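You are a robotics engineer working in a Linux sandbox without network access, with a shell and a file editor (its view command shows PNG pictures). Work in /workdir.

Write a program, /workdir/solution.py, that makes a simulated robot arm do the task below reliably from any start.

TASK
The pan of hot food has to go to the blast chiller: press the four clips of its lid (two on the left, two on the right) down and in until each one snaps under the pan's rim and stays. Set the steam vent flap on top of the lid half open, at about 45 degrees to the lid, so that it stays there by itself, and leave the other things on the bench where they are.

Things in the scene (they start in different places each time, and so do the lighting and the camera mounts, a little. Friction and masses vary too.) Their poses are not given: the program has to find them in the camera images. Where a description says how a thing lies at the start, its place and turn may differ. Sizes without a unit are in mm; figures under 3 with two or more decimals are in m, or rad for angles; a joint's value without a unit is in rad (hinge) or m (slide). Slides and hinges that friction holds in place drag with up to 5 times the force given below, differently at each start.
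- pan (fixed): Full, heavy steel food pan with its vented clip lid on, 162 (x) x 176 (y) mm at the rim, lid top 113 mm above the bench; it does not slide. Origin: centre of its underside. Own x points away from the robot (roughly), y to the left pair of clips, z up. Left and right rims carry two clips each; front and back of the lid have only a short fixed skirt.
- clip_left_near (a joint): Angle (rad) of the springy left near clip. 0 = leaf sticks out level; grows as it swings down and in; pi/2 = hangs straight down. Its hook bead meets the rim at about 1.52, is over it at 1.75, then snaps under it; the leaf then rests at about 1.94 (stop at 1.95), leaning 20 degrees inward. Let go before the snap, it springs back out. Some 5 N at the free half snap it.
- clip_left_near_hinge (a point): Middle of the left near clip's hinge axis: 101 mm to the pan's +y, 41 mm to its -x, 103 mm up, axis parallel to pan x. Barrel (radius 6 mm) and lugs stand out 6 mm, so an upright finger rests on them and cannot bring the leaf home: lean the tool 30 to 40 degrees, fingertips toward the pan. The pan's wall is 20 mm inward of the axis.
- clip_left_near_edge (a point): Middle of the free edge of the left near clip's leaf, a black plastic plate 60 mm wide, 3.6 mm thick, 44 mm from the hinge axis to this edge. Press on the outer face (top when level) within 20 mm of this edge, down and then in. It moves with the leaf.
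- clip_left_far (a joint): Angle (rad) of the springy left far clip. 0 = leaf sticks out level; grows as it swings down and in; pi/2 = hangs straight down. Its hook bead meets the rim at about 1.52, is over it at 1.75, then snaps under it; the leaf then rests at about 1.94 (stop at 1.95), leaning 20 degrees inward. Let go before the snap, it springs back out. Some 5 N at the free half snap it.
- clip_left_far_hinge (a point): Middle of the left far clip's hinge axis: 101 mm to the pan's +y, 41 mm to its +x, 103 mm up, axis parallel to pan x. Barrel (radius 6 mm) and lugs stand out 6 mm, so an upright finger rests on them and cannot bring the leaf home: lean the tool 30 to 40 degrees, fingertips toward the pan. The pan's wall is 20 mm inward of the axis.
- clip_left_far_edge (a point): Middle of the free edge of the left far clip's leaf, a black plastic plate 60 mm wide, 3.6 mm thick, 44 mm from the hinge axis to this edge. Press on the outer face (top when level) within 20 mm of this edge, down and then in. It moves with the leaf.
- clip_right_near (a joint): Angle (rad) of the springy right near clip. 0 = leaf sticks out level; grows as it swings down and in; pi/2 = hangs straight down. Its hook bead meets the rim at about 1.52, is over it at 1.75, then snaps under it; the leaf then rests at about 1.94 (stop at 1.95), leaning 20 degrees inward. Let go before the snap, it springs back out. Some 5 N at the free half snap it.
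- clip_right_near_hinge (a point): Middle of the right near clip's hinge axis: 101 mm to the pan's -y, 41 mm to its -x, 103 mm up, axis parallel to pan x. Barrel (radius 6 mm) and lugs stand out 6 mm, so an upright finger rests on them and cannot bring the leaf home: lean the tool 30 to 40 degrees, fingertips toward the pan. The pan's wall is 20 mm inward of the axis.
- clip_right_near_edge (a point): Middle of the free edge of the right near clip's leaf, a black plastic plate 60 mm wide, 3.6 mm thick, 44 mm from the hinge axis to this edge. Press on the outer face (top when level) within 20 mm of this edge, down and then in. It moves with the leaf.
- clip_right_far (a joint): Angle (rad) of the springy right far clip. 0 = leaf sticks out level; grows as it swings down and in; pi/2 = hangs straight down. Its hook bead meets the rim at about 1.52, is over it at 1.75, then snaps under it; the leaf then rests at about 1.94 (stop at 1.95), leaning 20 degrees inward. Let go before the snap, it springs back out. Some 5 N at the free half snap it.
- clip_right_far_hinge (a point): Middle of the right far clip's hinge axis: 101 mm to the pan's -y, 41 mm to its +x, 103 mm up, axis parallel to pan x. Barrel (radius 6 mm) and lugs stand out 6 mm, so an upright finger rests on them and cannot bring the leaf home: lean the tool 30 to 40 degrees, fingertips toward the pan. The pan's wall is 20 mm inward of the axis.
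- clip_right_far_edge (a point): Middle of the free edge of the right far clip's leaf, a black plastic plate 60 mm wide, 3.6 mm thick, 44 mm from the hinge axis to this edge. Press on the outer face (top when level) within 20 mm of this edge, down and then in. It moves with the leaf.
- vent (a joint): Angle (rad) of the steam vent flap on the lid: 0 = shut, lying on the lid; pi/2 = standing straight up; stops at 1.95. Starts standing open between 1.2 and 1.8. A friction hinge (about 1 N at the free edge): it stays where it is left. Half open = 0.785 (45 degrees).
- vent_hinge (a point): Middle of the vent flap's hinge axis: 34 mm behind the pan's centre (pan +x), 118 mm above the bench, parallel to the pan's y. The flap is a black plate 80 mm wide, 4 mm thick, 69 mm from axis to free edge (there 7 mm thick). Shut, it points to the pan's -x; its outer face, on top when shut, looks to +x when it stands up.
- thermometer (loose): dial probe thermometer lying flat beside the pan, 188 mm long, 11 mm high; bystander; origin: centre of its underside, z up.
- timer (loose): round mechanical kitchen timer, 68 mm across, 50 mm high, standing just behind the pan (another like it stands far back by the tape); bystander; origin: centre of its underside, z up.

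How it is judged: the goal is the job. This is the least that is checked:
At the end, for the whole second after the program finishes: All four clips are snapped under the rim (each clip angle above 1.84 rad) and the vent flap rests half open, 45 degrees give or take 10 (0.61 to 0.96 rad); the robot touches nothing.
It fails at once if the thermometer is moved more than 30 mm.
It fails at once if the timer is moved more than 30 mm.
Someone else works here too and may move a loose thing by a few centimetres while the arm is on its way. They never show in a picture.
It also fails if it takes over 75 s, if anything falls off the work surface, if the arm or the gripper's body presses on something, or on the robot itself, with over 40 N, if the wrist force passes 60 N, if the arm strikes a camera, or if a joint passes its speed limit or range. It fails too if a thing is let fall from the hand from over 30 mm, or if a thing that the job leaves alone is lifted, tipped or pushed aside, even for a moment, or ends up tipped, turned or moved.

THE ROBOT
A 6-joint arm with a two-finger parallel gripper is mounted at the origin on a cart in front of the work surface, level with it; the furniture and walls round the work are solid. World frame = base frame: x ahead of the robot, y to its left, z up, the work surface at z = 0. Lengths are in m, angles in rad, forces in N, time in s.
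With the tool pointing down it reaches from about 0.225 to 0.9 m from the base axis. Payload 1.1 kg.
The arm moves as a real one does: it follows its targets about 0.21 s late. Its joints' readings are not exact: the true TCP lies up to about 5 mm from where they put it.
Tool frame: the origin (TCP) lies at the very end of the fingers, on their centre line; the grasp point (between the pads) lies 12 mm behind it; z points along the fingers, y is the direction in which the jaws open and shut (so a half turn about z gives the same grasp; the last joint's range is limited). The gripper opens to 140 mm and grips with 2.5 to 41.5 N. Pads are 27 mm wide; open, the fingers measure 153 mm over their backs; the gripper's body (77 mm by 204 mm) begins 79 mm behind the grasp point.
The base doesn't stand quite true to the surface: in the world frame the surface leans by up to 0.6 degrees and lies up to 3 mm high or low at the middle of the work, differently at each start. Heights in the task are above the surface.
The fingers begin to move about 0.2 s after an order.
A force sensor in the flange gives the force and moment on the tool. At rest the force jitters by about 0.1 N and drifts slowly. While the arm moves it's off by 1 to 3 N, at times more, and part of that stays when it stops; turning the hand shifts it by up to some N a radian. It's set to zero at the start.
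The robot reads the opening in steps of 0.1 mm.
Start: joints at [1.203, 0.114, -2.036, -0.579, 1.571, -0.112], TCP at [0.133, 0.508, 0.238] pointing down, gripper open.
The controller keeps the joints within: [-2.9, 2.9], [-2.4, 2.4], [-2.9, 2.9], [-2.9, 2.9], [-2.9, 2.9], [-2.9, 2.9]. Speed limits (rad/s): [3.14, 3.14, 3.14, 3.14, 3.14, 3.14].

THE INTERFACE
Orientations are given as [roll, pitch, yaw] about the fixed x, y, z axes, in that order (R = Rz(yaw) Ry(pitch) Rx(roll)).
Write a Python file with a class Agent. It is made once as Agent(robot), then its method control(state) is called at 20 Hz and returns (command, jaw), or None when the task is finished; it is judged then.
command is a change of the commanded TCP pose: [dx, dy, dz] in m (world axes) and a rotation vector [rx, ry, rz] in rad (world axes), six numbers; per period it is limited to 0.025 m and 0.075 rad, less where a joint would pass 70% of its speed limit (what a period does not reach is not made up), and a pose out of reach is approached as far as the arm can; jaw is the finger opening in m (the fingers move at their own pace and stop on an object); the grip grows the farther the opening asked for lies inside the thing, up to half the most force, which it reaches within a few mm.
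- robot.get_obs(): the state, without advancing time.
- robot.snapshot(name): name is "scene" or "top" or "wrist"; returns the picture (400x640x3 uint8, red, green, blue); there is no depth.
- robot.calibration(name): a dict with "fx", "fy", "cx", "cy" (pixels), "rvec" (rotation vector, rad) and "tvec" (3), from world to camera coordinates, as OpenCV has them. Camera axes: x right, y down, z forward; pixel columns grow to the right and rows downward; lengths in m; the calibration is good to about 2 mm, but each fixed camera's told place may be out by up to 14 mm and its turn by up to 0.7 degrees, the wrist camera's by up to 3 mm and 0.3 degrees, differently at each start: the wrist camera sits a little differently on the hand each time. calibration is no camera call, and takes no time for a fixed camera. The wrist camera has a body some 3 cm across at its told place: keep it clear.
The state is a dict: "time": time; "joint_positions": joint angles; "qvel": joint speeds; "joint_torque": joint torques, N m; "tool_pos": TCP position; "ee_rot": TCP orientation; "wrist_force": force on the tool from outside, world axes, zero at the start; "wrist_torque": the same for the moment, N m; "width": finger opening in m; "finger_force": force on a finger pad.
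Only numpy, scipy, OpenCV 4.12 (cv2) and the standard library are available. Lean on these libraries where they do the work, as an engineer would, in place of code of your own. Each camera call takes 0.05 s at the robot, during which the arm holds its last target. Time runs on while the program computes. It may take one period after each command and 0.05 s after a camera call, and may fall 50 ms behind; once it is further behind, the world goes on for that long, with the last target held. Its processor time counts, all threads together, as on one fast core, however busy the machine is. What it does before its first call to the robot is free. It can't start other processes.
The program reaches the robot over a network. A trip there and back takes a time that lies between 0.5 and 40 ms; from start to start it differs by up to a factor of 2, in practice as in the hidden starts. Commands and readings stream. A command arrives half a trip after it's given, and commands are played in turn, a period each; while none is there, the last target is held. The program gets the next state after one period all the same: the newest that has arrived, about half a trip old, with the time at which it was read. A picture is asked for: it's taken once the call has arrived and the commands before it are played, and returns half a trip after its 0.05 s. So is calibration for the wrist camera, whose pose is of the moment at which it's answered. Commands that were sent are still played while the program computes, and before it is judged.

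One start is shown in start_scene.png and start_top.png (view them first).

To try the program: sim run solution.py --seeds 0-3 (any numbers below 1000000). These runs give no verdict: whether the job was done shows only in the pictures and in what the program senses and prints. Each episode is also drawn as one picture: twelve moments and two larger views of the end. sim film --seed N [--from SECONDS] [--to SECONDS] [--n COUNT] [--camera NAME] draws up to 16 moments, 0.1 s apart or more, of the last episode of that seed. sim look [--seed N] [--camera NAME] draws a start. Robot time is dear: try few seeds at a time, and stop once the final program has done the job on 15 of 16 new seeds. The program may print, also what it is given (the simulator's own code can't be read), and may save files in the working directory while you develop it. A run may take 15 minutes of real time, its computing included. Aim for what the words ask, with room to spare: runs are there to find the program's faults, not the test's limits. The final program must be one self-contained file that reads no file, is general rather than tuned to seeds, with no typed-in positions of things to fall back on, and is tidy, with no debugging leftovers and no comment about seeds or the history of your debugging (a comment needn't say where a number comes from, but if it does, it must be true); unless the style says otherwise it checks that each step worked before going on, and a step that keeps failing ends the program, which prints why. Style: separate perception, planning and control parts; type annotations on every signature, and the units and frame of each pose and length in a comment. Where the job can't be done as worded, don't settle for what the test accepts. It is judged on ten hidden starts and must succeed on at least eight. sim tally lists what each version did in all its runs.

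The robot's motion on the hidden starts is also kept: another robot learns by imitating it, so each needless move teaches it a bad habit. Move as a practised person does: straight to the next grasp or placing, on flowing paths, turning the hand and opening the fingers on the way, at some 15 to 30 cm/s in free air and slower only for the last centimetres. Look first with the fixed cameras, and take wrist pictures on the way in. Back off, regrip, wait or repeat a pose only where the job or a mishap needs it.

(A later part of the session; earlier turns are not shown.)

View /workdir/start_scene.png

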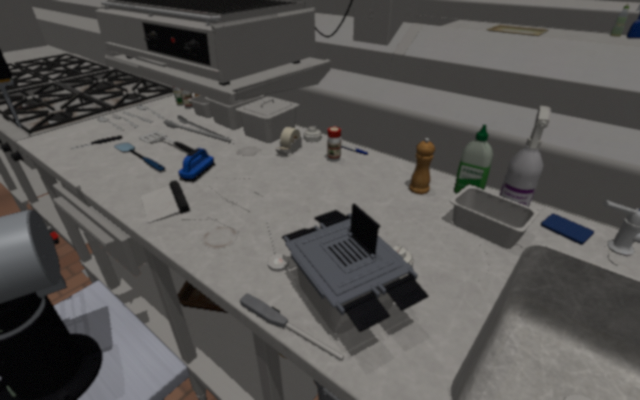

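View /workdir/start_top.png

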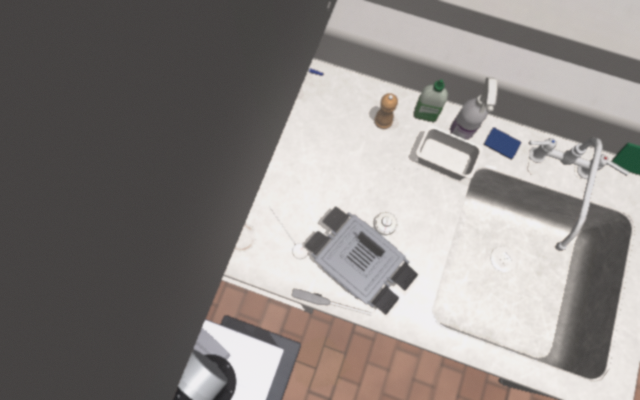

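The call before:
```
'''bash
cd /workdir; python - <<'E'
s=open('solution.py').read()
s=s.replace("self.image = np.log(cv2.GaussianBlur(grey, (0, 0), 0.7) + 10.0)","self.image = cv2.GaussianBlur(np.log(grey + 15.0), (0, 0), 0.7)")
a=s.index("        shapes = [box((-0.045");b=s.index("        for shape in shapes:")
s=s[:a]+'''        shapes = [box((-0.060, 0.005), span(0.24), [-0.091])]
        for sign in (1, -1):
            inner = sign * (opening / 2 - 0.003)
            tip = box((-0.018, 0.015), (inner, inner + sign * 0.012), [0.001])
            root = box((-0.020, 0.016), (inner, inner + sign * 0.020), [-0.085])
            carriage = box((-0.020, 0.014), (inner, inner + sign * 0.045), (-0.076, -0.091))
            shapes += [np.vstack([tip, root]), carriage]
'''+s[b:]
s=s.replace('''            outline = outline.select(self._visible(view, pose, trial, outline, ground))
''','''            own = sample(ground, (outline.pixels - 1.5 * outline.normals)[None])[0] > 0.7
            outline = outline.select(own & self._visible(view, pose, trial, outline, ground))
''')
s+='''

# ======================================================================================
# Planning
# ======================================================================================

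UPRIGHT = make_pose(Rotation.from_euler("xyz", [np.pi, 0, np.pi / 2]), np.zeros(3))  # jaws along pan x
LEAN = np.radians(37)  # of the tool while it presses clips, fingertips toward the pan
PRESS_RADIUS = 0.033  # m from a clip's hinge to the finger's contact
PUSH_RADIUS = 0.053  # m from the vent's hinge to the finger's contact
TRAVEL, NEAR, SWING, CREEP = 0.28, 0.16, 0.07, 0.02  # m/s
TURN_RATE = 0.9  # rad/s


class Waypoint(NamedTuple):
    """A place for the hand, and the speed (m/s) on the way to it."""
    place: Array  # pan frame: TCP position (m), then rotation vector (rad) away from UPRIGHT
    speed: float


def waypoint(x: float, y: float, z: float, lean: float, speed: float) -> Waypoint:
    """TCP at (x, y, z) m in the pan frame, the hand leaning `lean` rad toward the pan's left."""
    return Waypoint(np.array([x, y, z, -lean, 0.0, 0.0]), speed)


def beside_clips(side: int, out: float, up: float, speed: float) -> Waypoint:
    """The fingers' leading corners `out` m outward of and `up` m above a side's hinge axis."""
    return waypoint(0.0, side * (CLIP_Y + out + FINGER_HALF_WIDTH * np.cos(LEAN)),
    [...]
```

View /workdir/m1.png

```text
seed 0: ran (17.89 s, 0.1 s of it while the program computed)
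  peaks (forces smoothed over 0.04 s; joint_speed as a share of its limit): {'wrist_N': 31.3, 'joint_speed': 0.31}
  printed:
    coarse [ 505.  -175.     0.     0.     0.  -436.3]
    3.06 True [ 500.3 -171.4    3.4    6.     4.5 -392.5] [0.54 0.68 0.4  0.4  1.56] [34 35  0  0 37]
    3.62 True [ 500.1 -170.9    3.8    7.1    8.8 -394.6] [0.54 0.67 0.4  0.4  1.55] [36 38  0  0 36]
    7.77 True [ 498.9 -174.1    2.2    4.6   11.3 -394.9] [1.89 1.87 0.4  0.4  1.54] [24 23  0  0 18]
    10.97 True [ 498.9 -172.1    3.8    1.5    9.9 -391.1] [1.9  1.87 0.32 0.41 0.94] [ 1  1 23 18 15]
    11.43 True [ 499.  -172.1    2.9    3.4    7.5 -387.8] [1.9  1.87 0.23 0.34 0.96] [ 1  0 21 22 18]
    16.08 True [ 499.1 -171.9    2.4    0.3    8.5 -388.9] [1.9  1.87 1.84 1.85 0.96] [ 0  0 16 16 17]
    d/r_1799214864688086548.pkl
seed 0 drawn, picture: /workdir/pics/film_4_0.png
1 run
2.51 [-57.1 198.4 204.9] [-102.5  221.7  210.9] cmd -0.89 meas -0.80 r 159.8 [ 0.7 -2.4 -5.2] Tz 0.03 w 75.5
2.56 [-47.8 193.5 203.6] [-90.8 215.8 209.6] cmd -0.91 meas -0.82 r 154.9 [ 1.1 -1.3 -4.2] Tz 0.03 w 75.5
2.61 [-39.2 188.8 202.3] [-79.7 210.  208.4] cmd -0.94 meas -0.85 r 150.1 [ 1.3 -1.8 -5. ] Tz 0.04 w 75.5
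2.66 [-31.4 184.4 201. ] [-69.3 204.5 207.1] cmd -0.96 meas -0.87 r 145.6 [ 1.  -1.5 -4.9] Tz 0.03 w 75.5
2.71 [-24.3 180.4 199.7] [-59.3 199.3 205.9] cmd -0.98 meas -0.89 r 141.4 [ 0.9 -1.1 -5.8] Tz 0.04 w 75.5
2.76 [-18.1 176.6 198.3] [-50.1 194.5 204.6] cmd -1.00 meas -0.91 r 137.4 [ 1.7 -0.2 -5.8] Tz 0.05 w 75.5
2.81 [-12.7 173.2 197. ] [-41.6 189.9 203.2] cmd -1.01 meas -0.93 r 133.6 [ 1.5 -1.8 -5.4] Tz 0.05 w 75.5
2.86 [ -8.2 170.2 195.6] [-33.9 185.6 201.7] cmd -1.03 meas -0.95 r 129.9 [ 1.2 -2.1 -4.9] Tz 0.03 w 75.5
2.91 [ -4.7 167.5 194.2] [-26.9 181.7 200.3] cmd -1.04 meas -0.97 r 126.5 [ 2.1 -2.  -5.3] Tz 0.05 w 75.5
2.96 [ -2.1 165.2 192.8] [-20.7 178.1 198.9] cmd -1.06 meas -0.99 r 123.3 [ 1.2 -1.8 -4.6] Tz 0.04 w 75.5
3.01 [ -0.5 163.3 191.3] [-15.4 174.8 197.5] cmd -1.06 meas -1.00 r 120.4 [ 0.9 -3.  -5.2] Tz 0.03 w 75.5
3.06 [  0.  161.8 189.9] [-11.  171.9 196.1] cmd -1.07 meas -1.02 r 117.7 [ 2.2 -1.3 -4.9] Tz 0.06 w 75.5
3.27 [  0.  160.5 188.2] [ -2.3 164.3 191.5] cmd -1.07 meas -1.06 r 110.0 [ 1.4 -1.8 -4.7] Tz 0.04 w 75.5
3.32 [  0.  159.3 186.2] [ -1.5 163.6 191.2] cmd -1.07 meas -1.06 r 109.4 [ 1.2 -2.2 -5.3] Tz 0.03 w 75.5
3.37 [  0.  158.1 183.8] [ -0.6 163.2 191.1] cmd -1.07 meas -1.06 r 109.1 [ 1.2 -2.5 -5. ] Tz 0.05 w 75.5
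3.42 [  0.  156.9 181.2] [  0.2 162.6 190.5] cmd -1.07 meas -1.07 r 108.3 [ 0.8 -2.  -4.8] Tz 0.05 w 75.5
3.47 [  0.  155.8 178.2] [  0.5 161.7 189. ] cmd -1.07 meas -1.07 r 106.5 [ 0.5 -1.5 -4.6] Tz 0.02 w 75.5
3.52 [  0.  154.7 175. ] [  0.4 160.5 186.9] cmd -1.06 meas -1.07 r 104.1 [ 1.  -1.4 -5.2] Tz 0.02 w 75.5
3.57 [  0.  153.7 171.6] [  0.3 159.3 184.3] cmd -1.05 meas -1.06 r 101.2 [ 1.4 -2.4 -5. ] Tz 0.04 w 75.5
3.62 [  0.  152.7 168. ] [  0.2 158.  181.4] cmd -1.04 meas -1.06 r 98.1 [ 1.3 -2.5 -5.9] Tz 0.03 w 75.5
3.72 [  0.  151.7 164.3] [  4.  155.5 173.8] cmd -1.03 meas -1.05 r 90.2 [ 1.4 -2.1 -5.6] Tz 0.04 w 75.5
3.77 [  0.  150.8 160.4] [  6.3 154.4 170.2] cmd -1.01 meas -1.04 r 86.6 [ 1.9 -2.3 -5. ] Tz 0.05 w 75.5
3.82 [  0.  150.  156.5] [  7.1 153.5 167.3] cmd -0.99 meas -1.03 r 83.6 [ 2.4 -1.8 -4.8] Tz 0.04 w 75.5
3.87 [  0.  149.2 152.5] [  6.7 152.5 164.1] cmd -0.97 meas -1.02 r 80.4 [ 1.5 -1.9 -5.3] Tz 0.05 w 75.5
3.92 [  0.  148.5 148.4] [  5.7 151.4 160.9] cmd -0.94 meas -1.01 r 77.0 [ 1.2 -1.6 -5.7] Tz 0.02 w 75.5
3.97 [  0.  147.9 144.4] [  4.5 150.3 157.9] cmd -0.91 meas -1.00 r 73.8 [ 0.9 -2.2 -5.6] Tz 0.02 w 75.5
4.02 [  0.  147.3 140.4] [  3.5 149.6 155.1] cmd -0.88 meas -0.98 r 71.1 [ 0.4 -1.3 -4.7] Tz 0.03 w 75.5
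4.07 [  0.  146.8 136.4] [  2.8 149.1 152.1] cmd -0.84 meas -0.97 r 68.4 [ 0.9 -2.  -4.1] Tz 0.04 w 75.5
4.12 [  0.  146.4 132.6] [  2.  148.6 148.6] cmd -0.79 meas -0.94 r 65.1 [ 1.8 -2.5 -4.8] Tz 0.06 w 75.5
4.17 [  0.  146.1 128.9] [  1.3 148.1 144.7] cmd -0.74 meas -0.91 r 61.6 [ 1.  -2.5 -5.1] Tz 0.01 w 75.5
4.22 [  0.  145.8 125.3] [  0.8 147.7 140.7] cmd -0.69 meas -0.87 r 58.3 [ 1.7 -2.1 -4.5] Tz 0.04 w 75.5
4.27 [  0.  145.6 121.8] [  0.4 147.5 136.8] cmd -0.63 meas -0.83 r 55.1 [ 1.6 -2.5 -5. ] Tz 0.04 w 75.5
4.32 [  0.  145.5 118.3] [  0.2 147.3 133. ] cmd -0.56 meas -0.79 r 52.2 [ 0.8 -1.9 -5.4] Tz 0.02 w 75.5
4.37 [  0.  145.4 114.8] [  0.1 147.2 129.4] cmd -0.49 meas -0.74 r 49.5 [ 0.4 -2.4 -5.7] Tz 0.03 w 75.5
4.42 [  0.  145.3 111.2] [  0.  147.2 125.8] cmd -0.41 meas -0.68 r 47.0 [ 0.4 -1.8 -5.2] Tz 0.03 w 75.5
4.47 [  0.  145.2 107.7] [ -0.  147.1 122.3] cmd -0.32 meas -0.62 r 44.7 [ 1.1 -1.7 -5.1] Tz 0.04 w 75.5
4.52 [  0.  145.1 104.1] [ -0.1 147.1 118.8] cmd -0.22 meas -0.55 r 42.6 [ 0.9 -2.1 -5. ] Tz 0.04 w 75.5
4.57 [  0.  145.  100.6] [ -0.  146.9 115.3] cmd -0.12 meas -0.48 r 40.6 [ 1.3 -1.8 -5.3] Tz 0.04 w 75.5
4.62 [  0.  144.9  97.1] [ -0.  146.7 111.8] cmd -0.01 meas -0.40 r 38.8 [ 0.5 -2.4 -5. ] Tz 0.03 w 75.5
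4.67 [  0.  144.7  93.7] [ -0.  146.5 108.2] cmd 0.09 meas -0.32 r 37.2 [ 1.  -2.5 -5.6] Tz 0.04 w 75.5
4.72 [  0.  144.5  90.3] [ -0.  146.3 104.7] cmd 0.19 meas -0.23 r 35.9 [ 1.  -2.2 -4.6] Tz 0.05 w 75.5
4.77 [  0.  143.9  86.9] [ -0.  146.1 101.2] cmd 0.30 meas -0.13 r 34.9 [ 0.8 -2.9 -5.1] Tz 0.03 w 75.5
4.82 [  0.  142.8  83.5] [  0.  145.8  97.8] cmd 0.41 meas -0.03 r 34.1 [ 1.1 -2.1 -5.3] Tz 0.04 w 75.5
4.87 [  0.  141.3  80.2] [  0.  145.4  94.3] cmd 0.52 meas 0.07 r 33.7 [ 1.2 -2.4 -4.9] Tz 0.04 w 75.5
4.92 [  0.  139.5  77.1] [  0.  144.9  90.9] cmd 0.63 meas 0.17 r 33.3 [ 1.3 -1.5 -4.8] Tz 0.05 w 75.5
4.97 [  0.  137.7  74.3] [  0.  144.   87.4] cmd 0.73 meas 0.28 r 33.1 [ 0.9 -2.  -4.9] Tz 0.04 w 75.5
5.02 [  0.  135.1  71.6] [ -0.  142.8  84.1] cmd 0.84 meas 0.39 r 32.8 [ 1.2 -2.1 -5.2] Tz 0.02 w 75.5
5.07 [  0.  131.9  68.9] [ -0.  141.4  81. ] cmd 0.97 meas 0.49 r 32.7 [ 1.4 -1.7 -5.4] Tz 0.02 w 75.5
5.12 [  0.  128.7  66.6] [  0.  139.7  78. ] cmd 1.09 meas 0.60 r 32.6 [ 0.2 -0.9 -5.1] Tz -0.00 w 75.5
5.17 [  0.  126.2  65.1] [  0.1 137.6  75.2] cmd 1.18 meas 0.71 r 32.5 [ 0.7 -1.9 -5.1] Tz 0.03 w 75.5
5.22 [  0.  124.6  64.5] [  0.1 135.1  72.6] cmd 1.23 meas 0.82 r 32.2 [ 1.7 -1.  -4.5] Tz 0.04 w 75.5
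5.27 [  0.  123.3  64. ] [  0.  132.5  70.3] cmd 1.27 meas 0.93 r 32.2 [ 2.1 -0.5 -5.2] Tz 0.10 w 75.5
5.32 [  0.  122.2  63.6] [ -0.  130.2  68.4] cmd 1.31 meas 1.02 r 32.2 [ 1.8  0.4 -6.6] Tz 0.11 w 75.5
5.37 [  0.  121.2  63.2] [ -0.  128.2  67.1] cmd 1.34 meas 1.09 r 32.3 [ 1.4  0.5 -5.6] Tz 0.14 w 75.5
5.42 [  0.  120.3  62.9] [ -0.  126.5  66.1] cmd 1.36 meas 1.15 r 32.3 [ 1.3  0.4 -6.4] Tz 0.13 w 75.5
5.47 [  0.  119.5  62.6] [ -0.  125.   65.3] cmd 1.39 meas 1.20 r 32.4 [ 1.4  0.3 -6.1] Tz 0.13 w 75.5
5.52 [  0.  118.7  62.4] [ -0.1 123.8  64.7] cmd 1.41 meas 1.25 r 32.4 [ 1.6 -0.1 -6.1] Tz 0.12 w 75.5
5.57 [  0.  117.9  62.2] [ -0.1 122.6  64.3] cmd 1.44 meas 1.29 r 32.5 [ 1.5  0.1 -6.3] Tz 0.12 w 75.5
5.62 [  0.  117.1  62.1] [ -0.1 121.6  63.9] cmd 1.46 meas 1.32 r 32.5 [ 1.1  0.5 -6.2] Tz 0.10 w 75.5
5.67 [  0.  116.2  62.1] [ -0.1 120.6  63.6] cmd 1.49 meas 1.35 r 32.5 [ 1.9  0.6 -6.2] Tz 0.10 w 75.5
5.72 [  0.  115.2  62.1] [ -0.1 119.7  63.3] cmd 1.52 meas 1.38 r 32.5 [ 2.1  0.3 -6.8] Tz 0.13 w 75.5
5.77 [  0.  114.2  62.1] [ -0.1 118.8  63.1] cmd 1.55 meas 1.41 r 32.5 [ 1.8  0.6 -6.8] Tz 0.14 w 75.5
5.82 [  0.  113.2  62.1] [ -0.1 117.9  62.9] cmd 1.58 meas 1.44 r 32.5 [ 1.7  0.8 -6.9] Tz 0.12 w 75.5
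5.87 [  0.  112.2  62.1] [ -0.1 116.9  62.7] cmd 1.61 meas 1.47 r 32.6 [ 2.1  0.7 -6.7] Tz 0.15 w 75.5
5.92 [  0.  111.2  62.1] [ -0.1 115.9  62.5] cmd 1.64 meas 1.50 r 32.6 [ 2.3  0.3 -6.6] Tz 0.15 w 75.5
5.97 [  0.  110.1  62.2] [ -0.1 115.1  62.4] cmd 1.68 meas 1.52 r 32.7 [ 1.6  3.4 -5.2] Tz 0.09 w 75.5
6.02 [  0.  109.1  62.2] [ -0.  114.9  62.3] cmd 1.71 meas 1.53 r 32.7 [ 0.1  6.1 -5. ] Tz -0.04 w 75.5
6.07 [  0.  108.1  62.2] [ -0.  114.8  62.4] cmd 1.74 meas 1.53 r 32.6 [ 0.3  7.9 -5.5] Tz -0.04 w 75.5
6.12 [  0.  107.2  62.3] [ -0.  114.6  62.4] cmd 1.77 meas 1.54 r 32.6 [ 0.3  9.7 -6.3] Tz -0.03 w 75.5
6.17 [  0.  106.2  62.3] [ -0.  114.4  62.4] cmd 1.80 meas 1.55 r 32.6 [ 0.2 11.5 -6.2] Tz -0.04 w 75.5
6.22 [  0.  105.2  62.4] [ -0.  114.2  62.4] cmd 1.82 meas 1.55 r 32.6 [ 0.7 12.9 -6.6] Tz -0.03 w 75.5
6.27 [  0.  104.1  62.6] [ -0.  114.   62.4] cmd 1.86 meas 1.56 r 32.6 [ 0.6 14.6 -7.2] Tz -0.02 w 75.5
6.32 [  0.  103.   62.9] [ -0.1 113.8  62.4] cmd 1.89 meas 1.56 r 32.5 [ 0.7 16.2 -7.6] Tz 0.00 w 75.5
6.37 [  0.  101.8  63.3] [ -0.1 113.5  62.4] cmd 1.93 meas 1.57 r 32.5 [ 1.2 17.9 -8.6] Tz 0.05 w 75.5
6.42 [  0.  100.7  63.8] [ -0.1 113.2  62.4] cmd 1.97 meas 1.58 r 32.5 [  1.7  19.2 -10.1] Tz 0.17 w 75.5
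6.47 [ 0.  99.5 64.3] [ -0.2 112.8  62.5] cmd 2.01 meas 1.59 r 32.4 [  2.8  20.4 -11.8] Tz 0.36 w 75.5
6.52 [ 0.  99.9 64.4] [ -0.2 112.2  62.5] cmd 2.00 meas 1.61 r 32.4 [  4.4  21.  -14.5] Tz 0.54 w 75.5
6.57 [  0.  101.   64.8] [ -0.3 111.3  62.5] cmd 1.97 meas 1.64 r 32.3 [  6.2  18.7 -16.9] Tz 0.82 w 75.5
6.62 [  0.  102.7  65.3] [ -0.4 109.9  62.6] cmd 1.93 meas 1.68 r 32.3 [  7.2  15.4 -18.4] Tz 0.99 w 75.5
6.67 [  0.  104.9  66.2] [ -0.4 107.9  62.8] cmd 1.87 meas 1.75 r 32.3 [  6.7   8.2 -17. ] Tz 0.79 w 75.5
6.72 [  0.  107.6  67.2] [ -0.5 104.8  63.7] cmd 1.78 meas 1.85 r 31.9 [ 1.4 -1.9 -6.4] Tz 0.07 w 75.5
6.77 [  0.  110.6  68.4] [ -0.8 103.6  64.5] cmd 1.68 meas 1.89 r 31.4 [ 0.7 -2.6 -5.8] Tz 0.03 w 75.5
6.82 [  0.  113.8  69.8] [ -1.  103.8  65.3] cmd 1.56 meas 1.89 r 30.6 [ 0.7 -2.6 -6. ] Tz 0.03 w 75.5
6.87 [  0.  117.2  71.4] [ -0.8 105.   66.5] cmd 1.42 meas 1.87 r 29.2 [ 0.5 -2.1 -5.4] Tz 0.03 w 75.5
6.92 [  0.  120.6  73.2] [ -0.4 107.3  67.8] cmd 1.26 meas 1.80 r 27.4 [ 0.3 -2.6 -4.9] Tz 0.04 w 75.5
6.97 [  0.  123.9  75.1] [ -0.1 110.2  69.3] cmd 1.10 meas 1.70 r 25.6 [ 0.8 -2.8 -5.4] Tz 0.04 w 75.5
7.02 [  0.  127.1  77.2] [  0.1 113.5  70.9] cmd 0.93 meas 1.57 r 24.0 [ 1.  -2.7 -5.6] Tz 0.04 w 75.5
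7.07 [  0.  130.1  79.4] [  0.2 117.   72.6] cmd 0.78 meas 1.42 r 22.9 [ 0.6 -2.4 -5.2] Tz 0.04 w 75.5
7.12 [  0.  132.7  81.7] [  0.2 120.5  74.4] cmd 0.63 meas 1.25 r 22.3 [ 0.6 -1.8 -5. ] Tz 0.05 w 75.5
7.17 [  0.  135.   84.6] [  0.2 123.9  76.3] cmd 0.49 meas 1.07 r 22.2 [ 1.  -1.5 -4.5] Tz 0.05 w 75.5
7.22 [  0.  137.4  89.8] [  0.2 127.1  78.4] cmd 0.26 meas 0.90 r 22.5 [ 0.7 -1.7 -5.8] Tz 0.05 w 75.5
7.27 [  0.  140.   97.2] [  0.  130.   80.8] cmd -0.02 meas 0.73 r 23.1 [ 0.6 -1.8 -5.8] Tz 0.01 w 75.5
7.32 [  0.  142.5 106. ] [ -0.2 132.7  83.9] cmd -0.29 meas 0.56 r 23.7 [ 1.3 -2.2 -6. ] Tz 0.03 w 75.5
7.37 [  0.  145.  115.8] [ -0.4 135.4  88.3] cmd -0.52 meas 0.35 r 24.5 [ 1.1 -1.9 -5.9] Tz 0.04 w 75.5
7.42 [  0.  147.3 125.8] [ -0.4 137.9  94. ] cmd -0.68 meas 0.10 r 26.2 [ 0.2 -2.5 -6. ] Tz 0.05 w 75.5
7.47 [  0.  149.2 135.4] [ -0.3 140.5 101.1] cmd -0.79 meas -0.15 r 29.4 [ 0.7 -1.6 -6.1] Tz 0.04 w 75.5
7.52 [  0.  150.7 144. ] [ -0.1 143.1 109.3] cmd -0.87 meas -0.38 r 34.5 [ 1.2 -1.8 -5.9] Tz 0.03 w 75.5
7.57 [  0.  151.6 151. ] [  0.1 145.5 118.1] cmd -0.93 meas -0.56 r 40.9 [ 1.1 -1.7 -6.2] Tz 0.03 w 75.5
7.62 [  0.  151.7 155.9] [  0.4 147.6 127. ] cmd -0.97 meas -0.69 r 48.1 [ 1.1 -1.9 -5.9] Tz 0.05 w 75.5
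7.67 [  0.4 149.7 160. ] [  0.6 149.4 135.5] cmd -1.02 meas -0.79 r 55.3 [ 0.4 -1.7 -6. ] Tz 0.04 w 75.5
7.72 [  1.4 145.4 163.9] [  0.8 150.7 142.9] cmd -1.09 meas -0.86 r 61.8 [ 0.9 -1.2 -5.6] Tz 0.05 w 75.5
7.77 [  2.6 139.2 167.8] [  0.8 151.3 149.1] cmd -1.19 meas -0.91 r 67.1 [ 0.6 -0.7 -5.3] Tz 0.03 w 75.5
7.88 [  4.1 131.4 171.4] [  1.6 147.8 160. ] cmd -1.30 meas -1.04 r 74.4 [ 0.9 -0.9 -4.3] Tz 0.02 w 75.5
7.92 [  5.8 122.6 174.6] [  2.2 145.  163.5] cmd -1.41 meas -1.10 r 76.2 [ 0.5 -0.3 -4.8] Tz 0.03 w 75.5
7.97 [  7.4 113.  177.5] [  2.7 141.2 166.2] cmd -1.53 meas -1.16 r 77.2 [ 0.5 -0.9 -5.1] Tz 0.04 w 75.5
8.03 [  8.8 103.1 179.8] [  3.5 135.8 168.8] cmd -1.65 meas -1.23 r 77.7 [ 0.6 -0.  -5.6] Tz 0.03 w 75.5
8.07 [ 10.1  93.3 181.7] [  4.6 129.  171.5] cmd -1.76 meas -1.33 r 78.6 [ 0.6  0.9 -4.8] Tz 0.02 w 75.5
8.12 [ 10.9  84.  182.8] [  5.9 121.  174.3] cmd -1.86 meas -1.43 r 79.9 [-0.  -0.3 -3.3] Tz 0.02 w 75.5
8.18 [ 11.2  75.7 183.3] [  7.2 112.3 176.9] cmd -1.94 meas -1.54 r 82.0 [-0.1 -0.1 -3.2] Tz 0.02 w 75.5
8.22 [ 11.2  67.3 183. ] [  8.5 103.1 179.1] cmd -2.02 meas -1.65 r 84.7 [ 0.2 -0.2 -2. ] Tz 0.01 w 75.5
8.28 [ 11.2  57.7 182.1] [  9.3  95.1 181.5] cmd -2.11 meas -1.74 r 88.3 [ 1.4 -0.1 -2.3] Tz 0.00 w 75.5
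8.32 [ 11.2  47.4 180.7] [ 10.   86.7 183. ] cmd -2.20 meas -1.83 r 91.6 [ 1.8 -1.7 -1.2] Tz 0.03 w 75.5
8.38 [ 11.2  36.9 179. ] [ 10.5  77.9 183.6] cmd -2.28 meas -1.92 r 95.0 [ 0.7 -1.  -1.9] Tz 0.00 w 75.5
8.43 [ 11.2  26.8 177.1] [ 10.8  68.5 183.3] cmd -2.36 meas -2.01 r 98.5 [ 1.2 -0.2 -1. ] Tz 0.01 w 75.5
8.47 [ 11.2  17.5 175.3] [ 11.1  58.6 182.4] cmd -2.42 meas -2.10 r 102.4 [ 0.6 -0.4 -0.9] Tz -0.01 w 75.5
8.53 [ 11.2   9.7 173.6] [ 11.2  48.5 181.1] cmd -2.47 meas -2.19 r 107.0 [ 0.3  0.8 -1.9] Tz 0.01 w 75.5
8.57 [ 11.2   3.9 172.3] [ 11.3  38.6 179.6] cmd -2.51 meas -2.27 r 112.0 [ 1.3 -0.4 -2.1] Tz 0.03 w 75.5
8.62 [ 11.2   0.6 171.5] [ 11.3  29.2 178. ] cmd -2.53 meas -2.34 r 117.1 [ 1.3 -1.4 -1.6] Tz -0.01 w 75.5
8.68 [ 11.    0.  171.3] [ 11.3  20.9 176.4] cmd -2.53 meas -2.40 r 122.1 [ 1.7 -0.7 -1.2] Tz 0.00 w 75.5
8.72 [  8.3   0.  171.2] [ 11.3  14.2 175.1] cmd -2.53 meas -2.44 r 126.4 [ 1.8 -0.1  0. ] Tz -0.01 w 75.5
8.78 [  4.1   0.  171.1] [ 11.    9.2 174.1] cmd -2.53 meas -2.47 r 129.6 [ 2.5  0.  -0.5] Tz 0.00 w 75.5
8.82 [ -0.5   0.  171.1] [ 10.1   6.  173.4] cmd -2.53 meas -2.49 r 131.7 [ 1.2  0.2 -1.2] Tz -0.00 w 75.5
8.88 [ -4.2   0.  171. ] [  8.2   4.1 172.8] cmd -2.53 meas -2.50 r 132.9 [ 1.3  0.  -1. ] Tz 0.00 w 75.5
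8.93 [ -7.7   0.  170.7] [  5.4   3.  172.4] cmd -2.53 meas -2.51 r 133.6 [ 1.2 -0.2  0.3] Tz -0.01 w 75.5
8.97 [-11.2   0.  170.3] [  2.2   2.4 172.2] cmd -2.53 meas -2.51 r 133.9 [ 1.8 -0.8  0.3] Tz -0.01 w 75.5
9.03 [-14.7   0.  169.8] [ -1.2   2.1 172.1] cmd -2.54 meas -2.51 r 134.1 [ 1.1 -0.5  0.1] Tz 0.02 w 75.5
9.07 [-18.1   0.  169.1] [ -4.3   2.  172. ] cmd -2.54 meas -2.52 r 134.2 [ 6.6 -0.1 -3.3] Tz 0.03 w 75.5
9.12 [-21.8   0.  167.9] [ -7.4   2.  171.9] cmd -2.55 meas -2.52 r 134.2 [ 5.9  1.1 -1.8] Tz 0.04 w 75.6
9.18 [-25.3   0.  166.5] [-10.5   1.9 171.7] cmd -2.56 meas -2.52 r 134.1 [ 6.3  1.6 -1.4] Tz 0.03 w 75.6
9.22 [-28.1   0.  165.1] [-13.7   1.9 171.3] cmd -2.57 meas -2.52 r 133.8 [ 5.7  1.4 -0.8] Tz 0.07 w 75.6
9.28 [-30.2   0.  163.9] [-16.8   1.9 170.7] cmd -2.57 meas -2.52 r 133.5 [5.8 2.3 1.1] Tz 0.07 w 75.6
9.32 [-32.2   0.  162.7] [-19.8   1.9 170. ] cmd -2.58 meas -2.53 r 133.1 [5.9 2.7 1.4] Tz 0.08 w 75.6
9.38 [-34.1   0.  161.4] [-22.6   1.8 169.1] cmd -2.59 meas -2.53 r 132.7 [5.2 2.9 3.2] Tz 0.10 w 75.6
9.43 [-35.8   0.  160.1] [-25.1   1.7 168.1] cmd -2.60 meas -2.54 r 132.2 [4.6 2.  4. ] Tz 0.07 w 75.6
9.47 [-37.3   0.  159. ] [-27.7   1.5 166.7] cmd -2.61 meas -2.55 r 131.6 [5.  1.5 4.6] Tz 0.07 w 75.6
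< truncated lines 149-152 >
...md -2.62 meas -2.58 r 129.6 [2.9 1.7 9.1] Tz 0.10 w 75.5
9.72 [-39.4  -0.2 157.2] [-35.4   1.3 161.9] cmd -2.62 meas -2.58 r 129.2 [2.4 2.2 8.8] Tz 0.10 w 75.5
9.78 [-38.4  -0.8 158.1] [-36.1   1.3 161.5] cmd -2.61 meas -2.59 r 129.0 [2.2 2.4 9.5] Tz 0.11 w 75.5
9.82 [-36.9  -1.7 159.4] [-36.4   1.3 161.2] cmd -2.60 meas -2.59 r 128.9 [2.8 3.  9.2] Tz 0.13 w 75.5
9.88 [-35.1  -2.8 161.1] [-36.5   1.3 161.2] cmd -2.58 meas -2.59 r 128.9 [2.5 3.8 8.9] Tz 0.15 w 75.5
9.93 [-33.1  -4.3 163. ] [-36.4   1.1 161.2] cmd -2.56 meas -2.59 r 129.0 [3.2 4.7 7.5] Tz 0.19 w 75.5
9.97 [-31.2  -5.9 165.1] [-36.4   0.8 161.3] cmd -2.54 meas -2.59 r 129.4 [4.1 4.5 3.1] Tz 0.19 w 75.5
10.03 [-29.5  -7.6 167.1] [-36.4  -0.4 161.5] cmd -2.52 meas -2.59 r 129.8 [2.1 3.1 0.2] Tz 0.08 w 75.5
10.07 [-28.  -10.1 169.5] [-36.3  -2.4 161.9] cmd -2.49 meas -2.58 r 128.3 [ 0.6  0.9 -0.5] Tz -0.03 w 75.5
10.12 [-26.6 -14.1 172.7] [-35.4  -4.2 162.8] cmd -2.45 meas -2.56 r 127.2 [ 0.9  1.7 -0.8] Tz -0.02 w 75.5
10.18 [-25.2 -19.6 176.6] [-33.5  -6.1 164.5] cmd -2.40 meas -2.54 r 126.5 [ 0.8  1.  -0.6] Tz -0.03 w 75.5
10.22 [-23.8 -26.3 180.9] [-31.6  -8.5 166.7] cmd -2.34 meas -2.52 r 125.8 [ 0.1  0.9 -0.5] Tz 0.00 w 75.5
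10.28 [-22.4 -33.9 185.3] [-29.7 -11.8 169.6] cmd -2.27 meas -2.49 r 124.8 [ 0.7  0.1 -0.5] Tz 0.01 w 75.5
10.32 [-21.  -42.2 189.6] [-27.9 -16.2 173.1] cmd -2.19 meas -2.44 r 123.5 [1.2 1.4 0. ] Tz -0.02 w 75.5
10.38 [-19.6 -51.  193.5] [-26.2 -21.7 176.9] cmd -2.11 meas -2.39 r 121.9 [ 0.9  1.1 -0.3] Tz -0.01 w 75.5
10.43 [-18.1 -60.1 196.7] [-24.6 -28.1 180.9] cmd -2.02 meas -2.33 r 120.0 [1.1 1.4 0.7] Tz -0.01 w 75.5
10.47 [-16.6 -69.2 198.9] [-23.1 -35.3 184.8] cmd -1.94 meas -2.26 r 118.0 [1.3 1.5 1.2] Tz 0.00 w 75.5
10.53 [-15. -78. 200.] [-21.6 -43.2 188.5] cmd -1.87 meas -2.19 r 116.0 [0.9 0.2 1.7] Tz -0.01 w 75.5
10.57 [-13.2 -87.5 199.8] [-20.  -51.5 191.8] cmd -1.78 meas -2.11 r 114.2 [0.8 0.3 2. ] Tz -0.02 w 75.5
10.62 [-11.  -99.6 199.2] [-18.4 -60.1 194.9] cmd -1.67 meas -2.03 r 112.5 [1.9 0.3 2.4] Tz -0.03 w 75.5
10.68 [  -8.6 -113.1  198.2] [-16.7 -69.  197. ] cmd -1.54 meas -1.95 r 110.7 [1.1 0.6 3.5] Tz -0.02 w 75.5
10.72 [  -6.1 -126.9  196.9] [-14.9 -78.7 198.1] cmd -1.41 meas -1.86 r 108.4 [1.5 0.9 3.2] Tz -0.02 w 75.5
10.78 [  -3.8 -139.9  195.4] [-13.  -89.4 198.3] cmd -1.28 meas -1.77 r 105.9 [ 0.1 -0.5  4. ] Tz -0.02 w 75.5
10.82 [  -1.9 -150.8  193.7] [ -11. -101.  198.] cmd -1.18 meas -1.66 r 103.7 [ 1.  -1.   3.3] Tz -0.02 w 75.5
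10.88 [  -0.6 -158.4  191.9] [  -8.8 -113.2  197.1] cmd -1.11 meas -1.54 r 102.3 [ 0.7 -0.9  3.6] Tz -0.01 w 75.5
10.93 [  -0.  -161.7  190.1] [  -6.7 -125.2  195.9] cmd -1.07 meas -1.42 r 101.9 [ 1.7 -1.9  3.6] Tz -0.03 w 75.5
10.97 [   0.  -161.7  188.2] [  -4.8 -136.2  194.4] cmd -1.06 meas -1.31 r 102.5 [ 1.5 -1.9  4.5] Tz -0.02 w 75.5
11.07 [   0.  -161.4  186. ] [  -2.5 -151.6  191. ] cmd -1.06 meas -1.16 r 104.0 [ 0.7 -1.8  3.6] Tz -0.03 w 75.5
11.12 [   0.  -160.9  183.5] [  -2.  -155.7  189.7] cmd -1.05 meas -1.12 r 104.4 [ 0.7 -2.   4.9] Tz -0.02 w 75.5
11.18 [   0.  -160.2  180.8] [  -1.5 -158.   188.5] cmd -1.04 meas -1.10 r 104.4 [ 0.2 -1.5  4.8] Tz -0.02 w 75.5
11.22 [   0.  -159.4  177.8] [  -1.1 -159.   187.2] cmd -1.03 meas -1.08 r 103.7 [ 0.8 -1.1  5.3] Tz -0.00 w 75.5
11.28 [   0.  -158.4  174.6] [  -0.9 -159.1  185.5] cmd -1.02 meas -1.07 r 102.3 [-0.1 -1.4  5.2] Tz 0.01 w 75.5
11.32 [   0.  -157.4  171.2] [  -0.5 -158.8  183.8] cmd -1.01 meas -1.07 r 100.6 [ 0.3 -1.6  5.2] Tz -0.02 w 75.5
11.38 [   0.  -156.3  167.7] [   0.  -158.7  181.5] cmd -1.00 meas -1.06 r 98.5 [ 1.  -1.5  5.8] Tz -0.02 w 75.5
11.43 [   0.  -155.1  164. ] [   0.1 -158.4  178.7] cmd -0.99 meas -1.04 r 95.9 [ 1.4 -1.8  4.7] Tz -0.02 w 75.5
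11.53 [   0.  -153.9  160.3] [  -0.  -157.4  170.9] cmd -0.98 meas -1.01 r 88.6 [ 0.9 -1.2  5.6] Tz -0.01 w 75.5
11.58 [   0.  -152.7  156.4] [  -0.  -157.   167.6] cmd -0.96 meas -0.99 r 85.6 [ 0.9 -1.   5.2] Tz -0.03 w 75.5
11.63 [   0.  -151.5  152.5] [   0.1 -156.3  164.9] cmd -0.94 meas -0.98 r 83.0 [ 0.8 -1.7  6.5] Tz -0.01 w 75.5
11.68 [   0.  -150.4  148.5] [   0.3 -155.3  162.1] cmd -0.92 meas -0.97 r 80.1 [ 1.3 -1.6  6.3] Tz -0.02 w 75.5
11.73 [   0.  -149.3  144.6] [   0.4 -154.1  159.1] cmd -0.90 meas -0.96 r 76.9 [ 1.9 -1.5  5.9] Tz -0.01 w 75.5
11.78 [   0.  -148.3  140.7] [   0.3 -152.7  155.8] cmd -0.87 meas -0.95 r 73.4 [ 1.7 -1.3  5.7] Tz -0.03 w 75.5
11.83 [   0.  -147.5  136.8] [   0.2 -151.4  152.2] cmd -0.83 meas -0.94 r 69.7 [ 0.8 -1.5  5.3] Tz -0.00 w 75.5
11.88 [   0.  -146.8  133. ] [   0.2 -150.1  148.5] cmd -0.79 meas -0.92 r 65.9 [ 1.2 -1.7  5.4] Tz -0.03 w 75.5
11.93 [   0.  -146.2  129.3] [  -0.  -148.9  145.1] cmd -0.75 meas -0.91 r 62.4 [ 2.  -0.9  5.7] Tz -0.02 w 75.5
11.98 [   0.  -145.8  125.7] [  -0.1 -147.8  141.6] cmd -0.70 meas -0.88 r 59.0 [ 1.3 -1.4  5.6] Tz -0.01 w 75.5
12.03 [   0.  -145.6  122.3] [  -0.2 -146.9  137.9] cmd -0.64 meas -0.85 r 55.5 [ 1.  -1.6  5. ] Tz -0.02 w 75.5
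12.08 [   0.  -145.5  118.8] [  -0.2 -146.3  134.1] cmd -0.57 meas -0.82 r 52.3 [ 1.1 -0.7  5.8] Tz -0.02 w 75.5
12.13 [   0.  -145.4  115.2] [  -0.1 -145.8  130.4] cmd -0.50 meas -0.77 r 49.2 [ 1.  -1.1  5.2] Tz -0.00 w 75.5
12.18 [   0.  -145.3  111.7] [  -0.1 -145.4  126.7] cmd -0.42 meas -0.72 r 46.3 [ 1.  -0.9  5.3] Tz 0.00 w 75.5
12.23 [   0.  -145.2  108.1] [  -0.1 -145.2  123.1] cmd -0.33 meas -0.66 r 43.7 [ 0.7 -0.9  6. ] Tz -0.00 w 75.5
12.28 [   0.  -145.1  104.6] [  -0.  -145.   119.5] cmd -0.23 meas -0.59 r 41.3 [ 0.6 -0.9  5.4] Tz -0.00 w 75.5
12.33 [   0.  -145.   101.1] [  -0.  -144.8  115.9] cmd -0.13 meas -0.52 r 39.2 [ 0.8 -0.6  6.3] Tz -0.02 w 75.5
12.38 [   0.  -144.9   97.6] [   0.  -144.7  112.3] cmd -0.03 meas -0.44 r 37.3 [ 0.3 -1.2  5.6] Tz -0.00 w 75.5
12.43 [   0.  -144.8   94.1] [   0.  -144.6  108.7] cmd 0.08 meas -0.35 r 35.6 [ 0.8 -0.7  5.5] Tz -0.02 w 75.5
12.48 [   0.  -144.5   90.7] [   0.1 -144.5  105.2] cmd 0.18 meas -0.25 r 34.3 [ 1.1 -0.5  6.1] Tz -0.04 w 75.5
12.53 [   0.  -144.    87.4] [   0.1 -144.4  101.7] cmd 0.28 meas -0.15 r 33.3 [ 0.5 -0.   5.8] Tz -0.02 w 75.5
12.58 [   0.  -143.    83.9] [   0.1 -144.2   98.2] cmd 0.39 meas -0.05 r 32.6 [ 1.  -0.5  5.5] Tz -0.02 w 75.5
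12.63 [   0.  -141.5   80.6] [   0.1 -143.9   94.8] cmd 0.50 meas 0.06 r 32.1 [ 0.2 -1.1  6. ] Tz -0.01 w 75.5
12.68 [   0.  -139.8   77.4] [   0.1 -143.3   91.4] cmd 0.61 meas 0.17 r 31.8 [ 0.8 -1.7  5.4] Tz -0.01 w 75.5
12.73 [   0.  -137.9   74.7] [   0.1 -142.5   88. ] cmd 0.71 meas 0.28 r 31.5 [ 0.6 -1.5  5.8] Tz 0.01 w 75.5
12.78 [   0.  -135.4   71.9] [   0.1 -141.4   84.6] cmd 0.83 meas 0.39 r 31.4 [ 0.8 -1.3  5.9] Tz -0.01 w 75.5
12.83 [   0.  -132.3   69.2] [   0.1 -140.2   81.5] cmd 0.95 meas 0.50 r 31.4 [ 0.6 -2.4  6.4] Tz 0.04 w 75.5
12.88 [   0.  -129.1   66.9] [   0.2 -138.6   78.5] cmd 1.07 meas 0.61 r 31.4 [ 0.3 -2.6  5.9] Tz -0.00 w 75.5
12.93 [   0.  -126.4   65.2] [   0.2 -136.4   75.7] cmd 1.17 meas 0.72 r 31.2 [ 1.  -2.8  5.6] Tz -0.02 w 75.5
12.98 [   0.  -124.8   64.5] [   0.2 -133.9   73. ] cmd 1.22 meas 0.84 r 31.1 [ 1.3 -2.9  5.8] Tz -0.01 w 75.5
13.03 [   0.  -123.4   64. ] [   0.1 -131.2   70.6] cmd 1.26 meas 0.95 r 31.1 [ 1.4 -2.5  5.7] Tz -0.04 w 75.5
13.08 [   0.  -122.3   63.6] [   0.  -128.8   68.7] cmd 1.30 meas 1.05 r 31.2 [ 1.9 -2.3  5.8] Tz -0.09 w 75.5
13.13 [   0.  -121.3   63.2] [  -0.  -126.8   67.3] cmd 1.33 meas 1.13 r 31.4 [ 1.1 -3.3  5.3] Tz -0.06 w 75.5
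13.18 [   0.  -120.4   62.9] [  -0.  -125.1   66.2] cmd 1.36 meas 1.19 r 31.6 [ 1.  -3.1  5.1] Tz -0.04 w 75.5
13.23 [   0.  -119.6   62.6] [  -0.  -123.6   65.5] cmd 1.39 meas 1.24 r 31.7 [ 1.3 -3.4  4.5] Tz -0.04 w 75.5
13.28 [   0.  -118.8   62.4] [  -0.  -122.4   64.8] cmd 1.41 meas 1.29 r 31.8 [ 1.2 -4.2  4.1] Tz -0.05 w 75.5
13.33 [   0.  -118.    62.3] [  -0.  -121.2   64.4] cmd 1.44 meas 1.33 r 31.9 [ 0.7 -3.9  4.4] Tz -0.05 w 75.5
13.38 [   0.  -117.2   62.1] [  -0.  -120.2   64. ] cmd 1.46 meas 1.36 r 32.0 [ 1.1 -3.6  4.1] Tz -0.07 w 75.5
13.43 [   0.  -116.3   62.1] [  -0.  -119.3   63.6] cmd 1.49 meas 1.39 r 32.1 [ 0.3 -3.5  4.4] Tz -0.06 w 75.5
13.48 [   0.  -115.3   62.1] [  -0.  -118.4   63.4] cmd 1.52 meas 1.42 r 32.2 [ 0.3 -3.5  4. ] Tz -0.04 w 75.5
13.53 [   0.  -114.3   62.1] [  -0.1 -117.5   63.2] cmd 1.55 meas 1.45 r 32.2 [ 0.6 -3.   3.9] Tz -0.05 w 75.5
13.58 [   0.  -113.3   62.1] [  -0.1 -116.5   63. ] cmd 1.58 meas 1.48 r 32.2 [ 1.3 -3.6  4. ] Tz -0.05 w 75.5
13.63 [   0.  -112.3   62.1] [  -0.1 -115.5   62.9] cmd 1.61 meas 1.51 r 32.2 [ 1.4 -4.1  3.5] Tz -0.08 w 75.5
13.68 [   0.  -111.3   62.1] [  -0.1 -114.5   62.7] cmd 1.64 meas 1.54 r 32.3 [ 1.7 -3.6  3.7] Tz -0.05 w 75.5
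13.73 [   0.  -110.3   62.2] [  -0.1 -113.5   62.5] cmd 1.67 meas 1.57 r 32.4 [ 1.9 -3.4  3.5] Tz -0.13 w 75.5
13.78 [   0.  -109.3   62.2] [  -0.2 -112.5   62.4] cmd 1.70 meas 1.60 r 32.5 [ 1.9 -3.3  3.6] Tz -0.13 w 75.5
13.83 [   0.  -108.3   62.2] [  -0.2 -111.4   62.2] cmd 1.73 meas 1.64 r 32.6 [ 1.6 -3.9  3.3] Tz -0.15 w 75.5
13.88 [   0.  -107.3   62.3] [  -0.1 -110.8   62.2] cmd 1.76 meas 1.66 r 32.7 [ 1.3 -6.4  3. ] Tz -0.18 w 75.5
13.93 [   0.  -106.3   62.3] [  -0.1 -110.6   62.2] cmd 1.79 meas 1.66 r 32.7 [ 0.9 -8.7  2.4] Tz -0.16 w 75.5
13.98 [   0.  -105.3   62.4] [  -0.1 -110.5   62.3] cmd 1.82 meas 1.67 r 32.7 [  0.8 -10.5   1.8] Tz -0.16 w 75.5
14.03 [   0.  -104.3   62.6] [  -0.1 -110.3   62.3] cmd 1.85 meas 1.67 r 32.6 [  0.7 -12.    1.1] Tz -0.15 w 75.5
14.08 [   0.  -103.2   62.9] [  -0.1 -110.1   62.3] cmd 1.89 meas 1.68 r 32.7 [  0.7 -13.8   0.7] Tz -0.12 w 75.5
14.13 [   0.  -102.    63.3] [  -0.1 -109.9   62.3] cmd 1.93 meas 1.68 r 32.6 [  1.  -15.5  -0.6] Tz -0.10 w 75.5
14.18 [   0.  -100.8   63.7] [  -0.1 -109.7   62.3] cmd 1.96 meas 1.69 r 32.6 [  1.5 -17.6  -1.6] Tz -0.15 w 75.5
14.23 [  0.  -99.6  64.2] [  -0.2 -109.5   62.4] cmd 2.00 meas 1.70 r 32.6 [  2.2 -19.8  -3.7] Tz -0.26 w 75.5
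14.28 [  0.  -98.5  64.7] [  -0.2 -109.2   62.4] cmd 2.04 meas 1.70 r 32.6 [  3.5 -21.4  -6.6] Tz -0.40 w 75.5
14.33 [  0.  -97.5  65.2] [  -0.3 -108.9   62.5] cmd 2.08 meas 1.72 r 32.5 [  5.  -22.6  -9.5] Tz -0.57 w 75.5
14.38 [  0.  -96.5  65.7] [  -0.3 -108.4   62.5] cmd 2.11 meas 1.73 r 32.5 [  6.8 -24.  -12.9] Tz -0.83 w 75.5
14.43 [  0.  -96.9  65.8] [  -0.4 -107.8   62.6] cmd 2.10 meas 1.75 r 32.5 [  8.4 -24.4 -15.9] Tz -0.94 w 75.5
14.48 [  0.  -98.1  66.1] [  -0.5 -106.9   62.8] cmd 2.07 meas 1.78 r 32.5 [  9.7 -22.6 -16.8] Tz -1.18 w 75.5
14.53 [   0.  -100.    66.7] [  -0.6 -105.5   63. ] cmd 2.03 meas 1.82 r 32.5 [  8.7 -17.4 -15.6] Tz -1.03 w 75.5
14.58 [   0.  -102.5   67.5] [  -0.7 -103.1   63.6] cmd 1.96 meas 1.90 r 32.5 [ 4.5 -9.1 -7.6] Tz -0.47 w 75.5
14.63 [   0.  -105.4   68.4] [ -0.6 -99.7  65.1] cmd 1.88 meas 2.01 r 32.2 [ 1.1 -0.5  4.7] Tz -0.02 w 75.5
14.68 [   0.  -108.6   69.5] [ -0.8 -99.   66. ] cmd 1.77 meas 2.04 r 31.5 [ 1.1 -0.7  3.8] Tz -0.06 w 75.5
14.73 [   0.  -112.1   70.8] [ -1.  -99.5  66.9] cmd 1.63 meas 2.04 r 30.6 [ 0.6 -1.1  4.4] Tz -0.01 w 75.5
14.78 [   0.  -115.7   72.2] [  -0.8 -100.9   68. ] cmd 1.48 meas 2.02 r 29.0 [ 0.9 -0.4  5.3] Tz -0.01 w 75.5
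14.83 [   0.  -119.3   73.7] [  -0.4 -103.5   69.3] cmd 1.31 meas 1.95 r 26.9 [ 0.5 -0.9  4.9] Tz -0.01 w 75.5
14.88 [   0.  -122.8   75.4] [  -0.1 -106.7   70.6] cmd 1.14 meas 1.85 r 24.8 [ 1.2 -1.3  4.6] Tz -0.03 w 75.5
14.93 [   0.  -126.1   77.1] [   0.  -110.3   72. ] cmd 0.97 meas 1.71 r 23.0 [ 0.9 -0.6  4.8] Tz -0.03 w 75.5
14.98 [   0.  -129.1   78.9] [   0.1 -114.    73.4] cmd 0.82 meas 1.55 r 21.6 [ 0.1 -0.8  4.7] Tz -0.01 w 75.5
15.03 [   0.  -131.6   80.8] [   0.2 -117.7   74.9] cmd 0.69 meas 1.37 r 20.8 [ 0.9 -1.3  5.2] Tz -0.00 w 75.5
15.08 [   0.  -133.7   82.7] [   0.2 -121.2   76.5] cmd 0.58 meas 1.18 r 20.6 [ 0.2 -0.5  5.3] Tz -0.00 w 75.5
15.13 [   0.  -135.4   85.3] [   0.2 -124.5   78.2] cmd 0.46 meas 1.01 r 20.9 [-0.3 -1.2  5.1] Tz 0.02 w 75.5
15.18 [   0.  -137.1   89.2] [   0.1 -127.4   80. ] cmd 0.29 meas 0.84 r 21.5 [ 0.8 -0.5  5.2] Tz -0.02 w 75.5
15.23 [   0.  -138.8   94.1] [   0.  -129.9   82.1] cmd 0.10 meas 0.70 r 22.1 [ 1.3 -0.7  4.7] Tz -0.02 w 75.5
15.28 [   0.  -140.5   99.8] [  -0.1 -132.1   84.6] cmd -0.11 meas 0.55 r 22.7 [ 1.1 -0.8  4.6] Tz -0.04 w 75.5
15.33 [   0.  -142.2  106.2] [  -0.2 -134.    87.9] cmd -0.30 meas 0.38 r 23.3 [ 0.3 -0.7  4.1] Tz -0.01 w 75.5
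15.38 [   0.  -143.8  113. ] [  -0.2 -135.9   92. ] cmd -0.46 meas 0.19 r 24.3 [ 0.8 -1.8  4.6] Tz -0.01 w 75.5
15.43 [   0.  -145.3  119.9] [  -0.1 -137.8   96.9] cmd -0.60 meas -0.01 r 26.1 [ 1.3 -1.1  4.4] Tz -0.02 w 75.5
15.48 [   0.  -146.7  126.8] [  -0.  -139.6  102.5] cmd -0.70 meas -0.21 r 28.8 [ 0.3 -1.3  5.5] Tz 0.01 w 75.5
15.53 [   0.  -148.   133.4] [   0.1 -141.3  108.6] cmd -0.78 meas -0.38 r 32.5 [ 0.8 -1.5  4.5] Tz -0.01 w 75.5
15.58 [   0.  -149.1  139.5] [   0.2 -142.9  114.9] cmd -0.84 meas -0.52 r 37.0 [ 1.5 -1.5  4.9] Tz -0.03 w 75.5
15.63 [   0.  -150.1  144.9] [   0.3 -144.5  121.4] cmd -0.89 meas -0.64 r 42.1 [ 1.5 -0.8  4.8] Tz -0.01 w 75.5
15.68 [   0.  -150.9  149.3] [   0.3 -145.9  127.8] cmd -0.92 meas -0.73 r 47.4 [ 1.6 -0.6  4.9] Tz -0.02 w 75.5
15.73 [   0.  -151.4  152.6] [   0.4 -147.2  134. ] cmd -0.94 meas -0.80 r 52.7 [ 1.9 -0.7  5.4] Tz -0.02 w 75.5
15.78 [   0.  -151.7  154.5] [   0.5 -148.3  139.6] cmd -0.96 meas -0.86 r 57.7 [ 1.  -0.5  4.9] Tz -0.01 w 75.5
15.83 [   0.  -151.8  154.9] [   0.5 -149.2  144.5] cmd -0.96 meas -0.90 r 62.1 [ 0.8 -1.   5.6] Tz -0.00 w 75.5
15.88 [   0.  -151.8  154.9] [   0.6 -149.9  148.3] cmd -0.96 meas -0.92 r 65.7 [ 1.1 -0.5  5.3] Tz -0.01 w 75.5
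15.93 [   0.  -151.8  154.9] [   0.5 -150.4  151.1] cmd -0.96 meas -0.94 r 68.2 [ 0.8 -0.3  5. ] Tz -0.01 w 75.5
15.98 [   0.  -151.8  154.9] [   0.4 -150.6  152.7] cmd -0.96 meas -0.95 r 69.7 [ 0.8 -0.5  5.1] Tz -0.02 w 75.5
16.03 [   0.  -151.8  154.9] [   0.2 -150.7  153.6] cmd -0.96 meas -0.96 r 70.5 [ 1.2 -0.9  5.3] Tz -0.01 w 75.5
16.08 [   0.  -151.8  154.9] [  -0.  -150.8  154.1] cmd -0.96 meas -0.96 r 70.9 [ 1.1 -0.9  5. ] Tz -0.01 w 75.5
16.18 [   0.  -151.8  154.9] [  -0.2 -150.8  154.6] cmd -0.96 meas -0.97 r 71.3 [ 0.8 -1.   4.9] Tz -0.01 w 75.5
16.23 [   0.  -151.8  154.9] [  -0.2 -150.8  154.8] cmd -0.96 meas -0.97 r 71.5 [ 0.8 -0.8  5. ] Tz -0.02 w 75.5
16.28 [   0.  -151.8  154.9] [  -0.2 -150.8  154.9] cmd -0.96 meas -0.97 r 71.6 [ 0.6 -0.9  4.9] Tz -0.02 w 75.5
16.33 [   0.  -151.8  154.9] [  -0.2 -150.9  155.1] cmd -0.96 meas -0.97 r 71.8 [ 0.6 -1.   5.3] Tz -0.01 w 75.5
16.38 [   0.  -151.8  154.9] [  -0.1 -150.9  155.2] cmd -0.96 meas -0.97 r 71.9 [ 0.5 -1.1  5.2] Tz 0.01 w 75.5
16.43 [   0.  -151.8  154.9] [  -0.1 -150.9  155.3] cmd -0.96 meas -0.97 r 72.0 [ 0.6 -1.4  5.2] Tz -0.01 w 75.5
16.48 [   0.  -151.8  154.9] [  -0.1 -150.9  155.4] cmd -0.96 meas -0.97 r 72.1 [ 0.9 -1.   5. ] Tz -0.01 w 75.5
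16.53 [   0.  -151.8  154.9] [  -0.1 -151.   155.4] cmd -0.96 meas -0.97 r 72.1 [ 0.6 -1.   5.1] Tz -0.02 w 75.5
```

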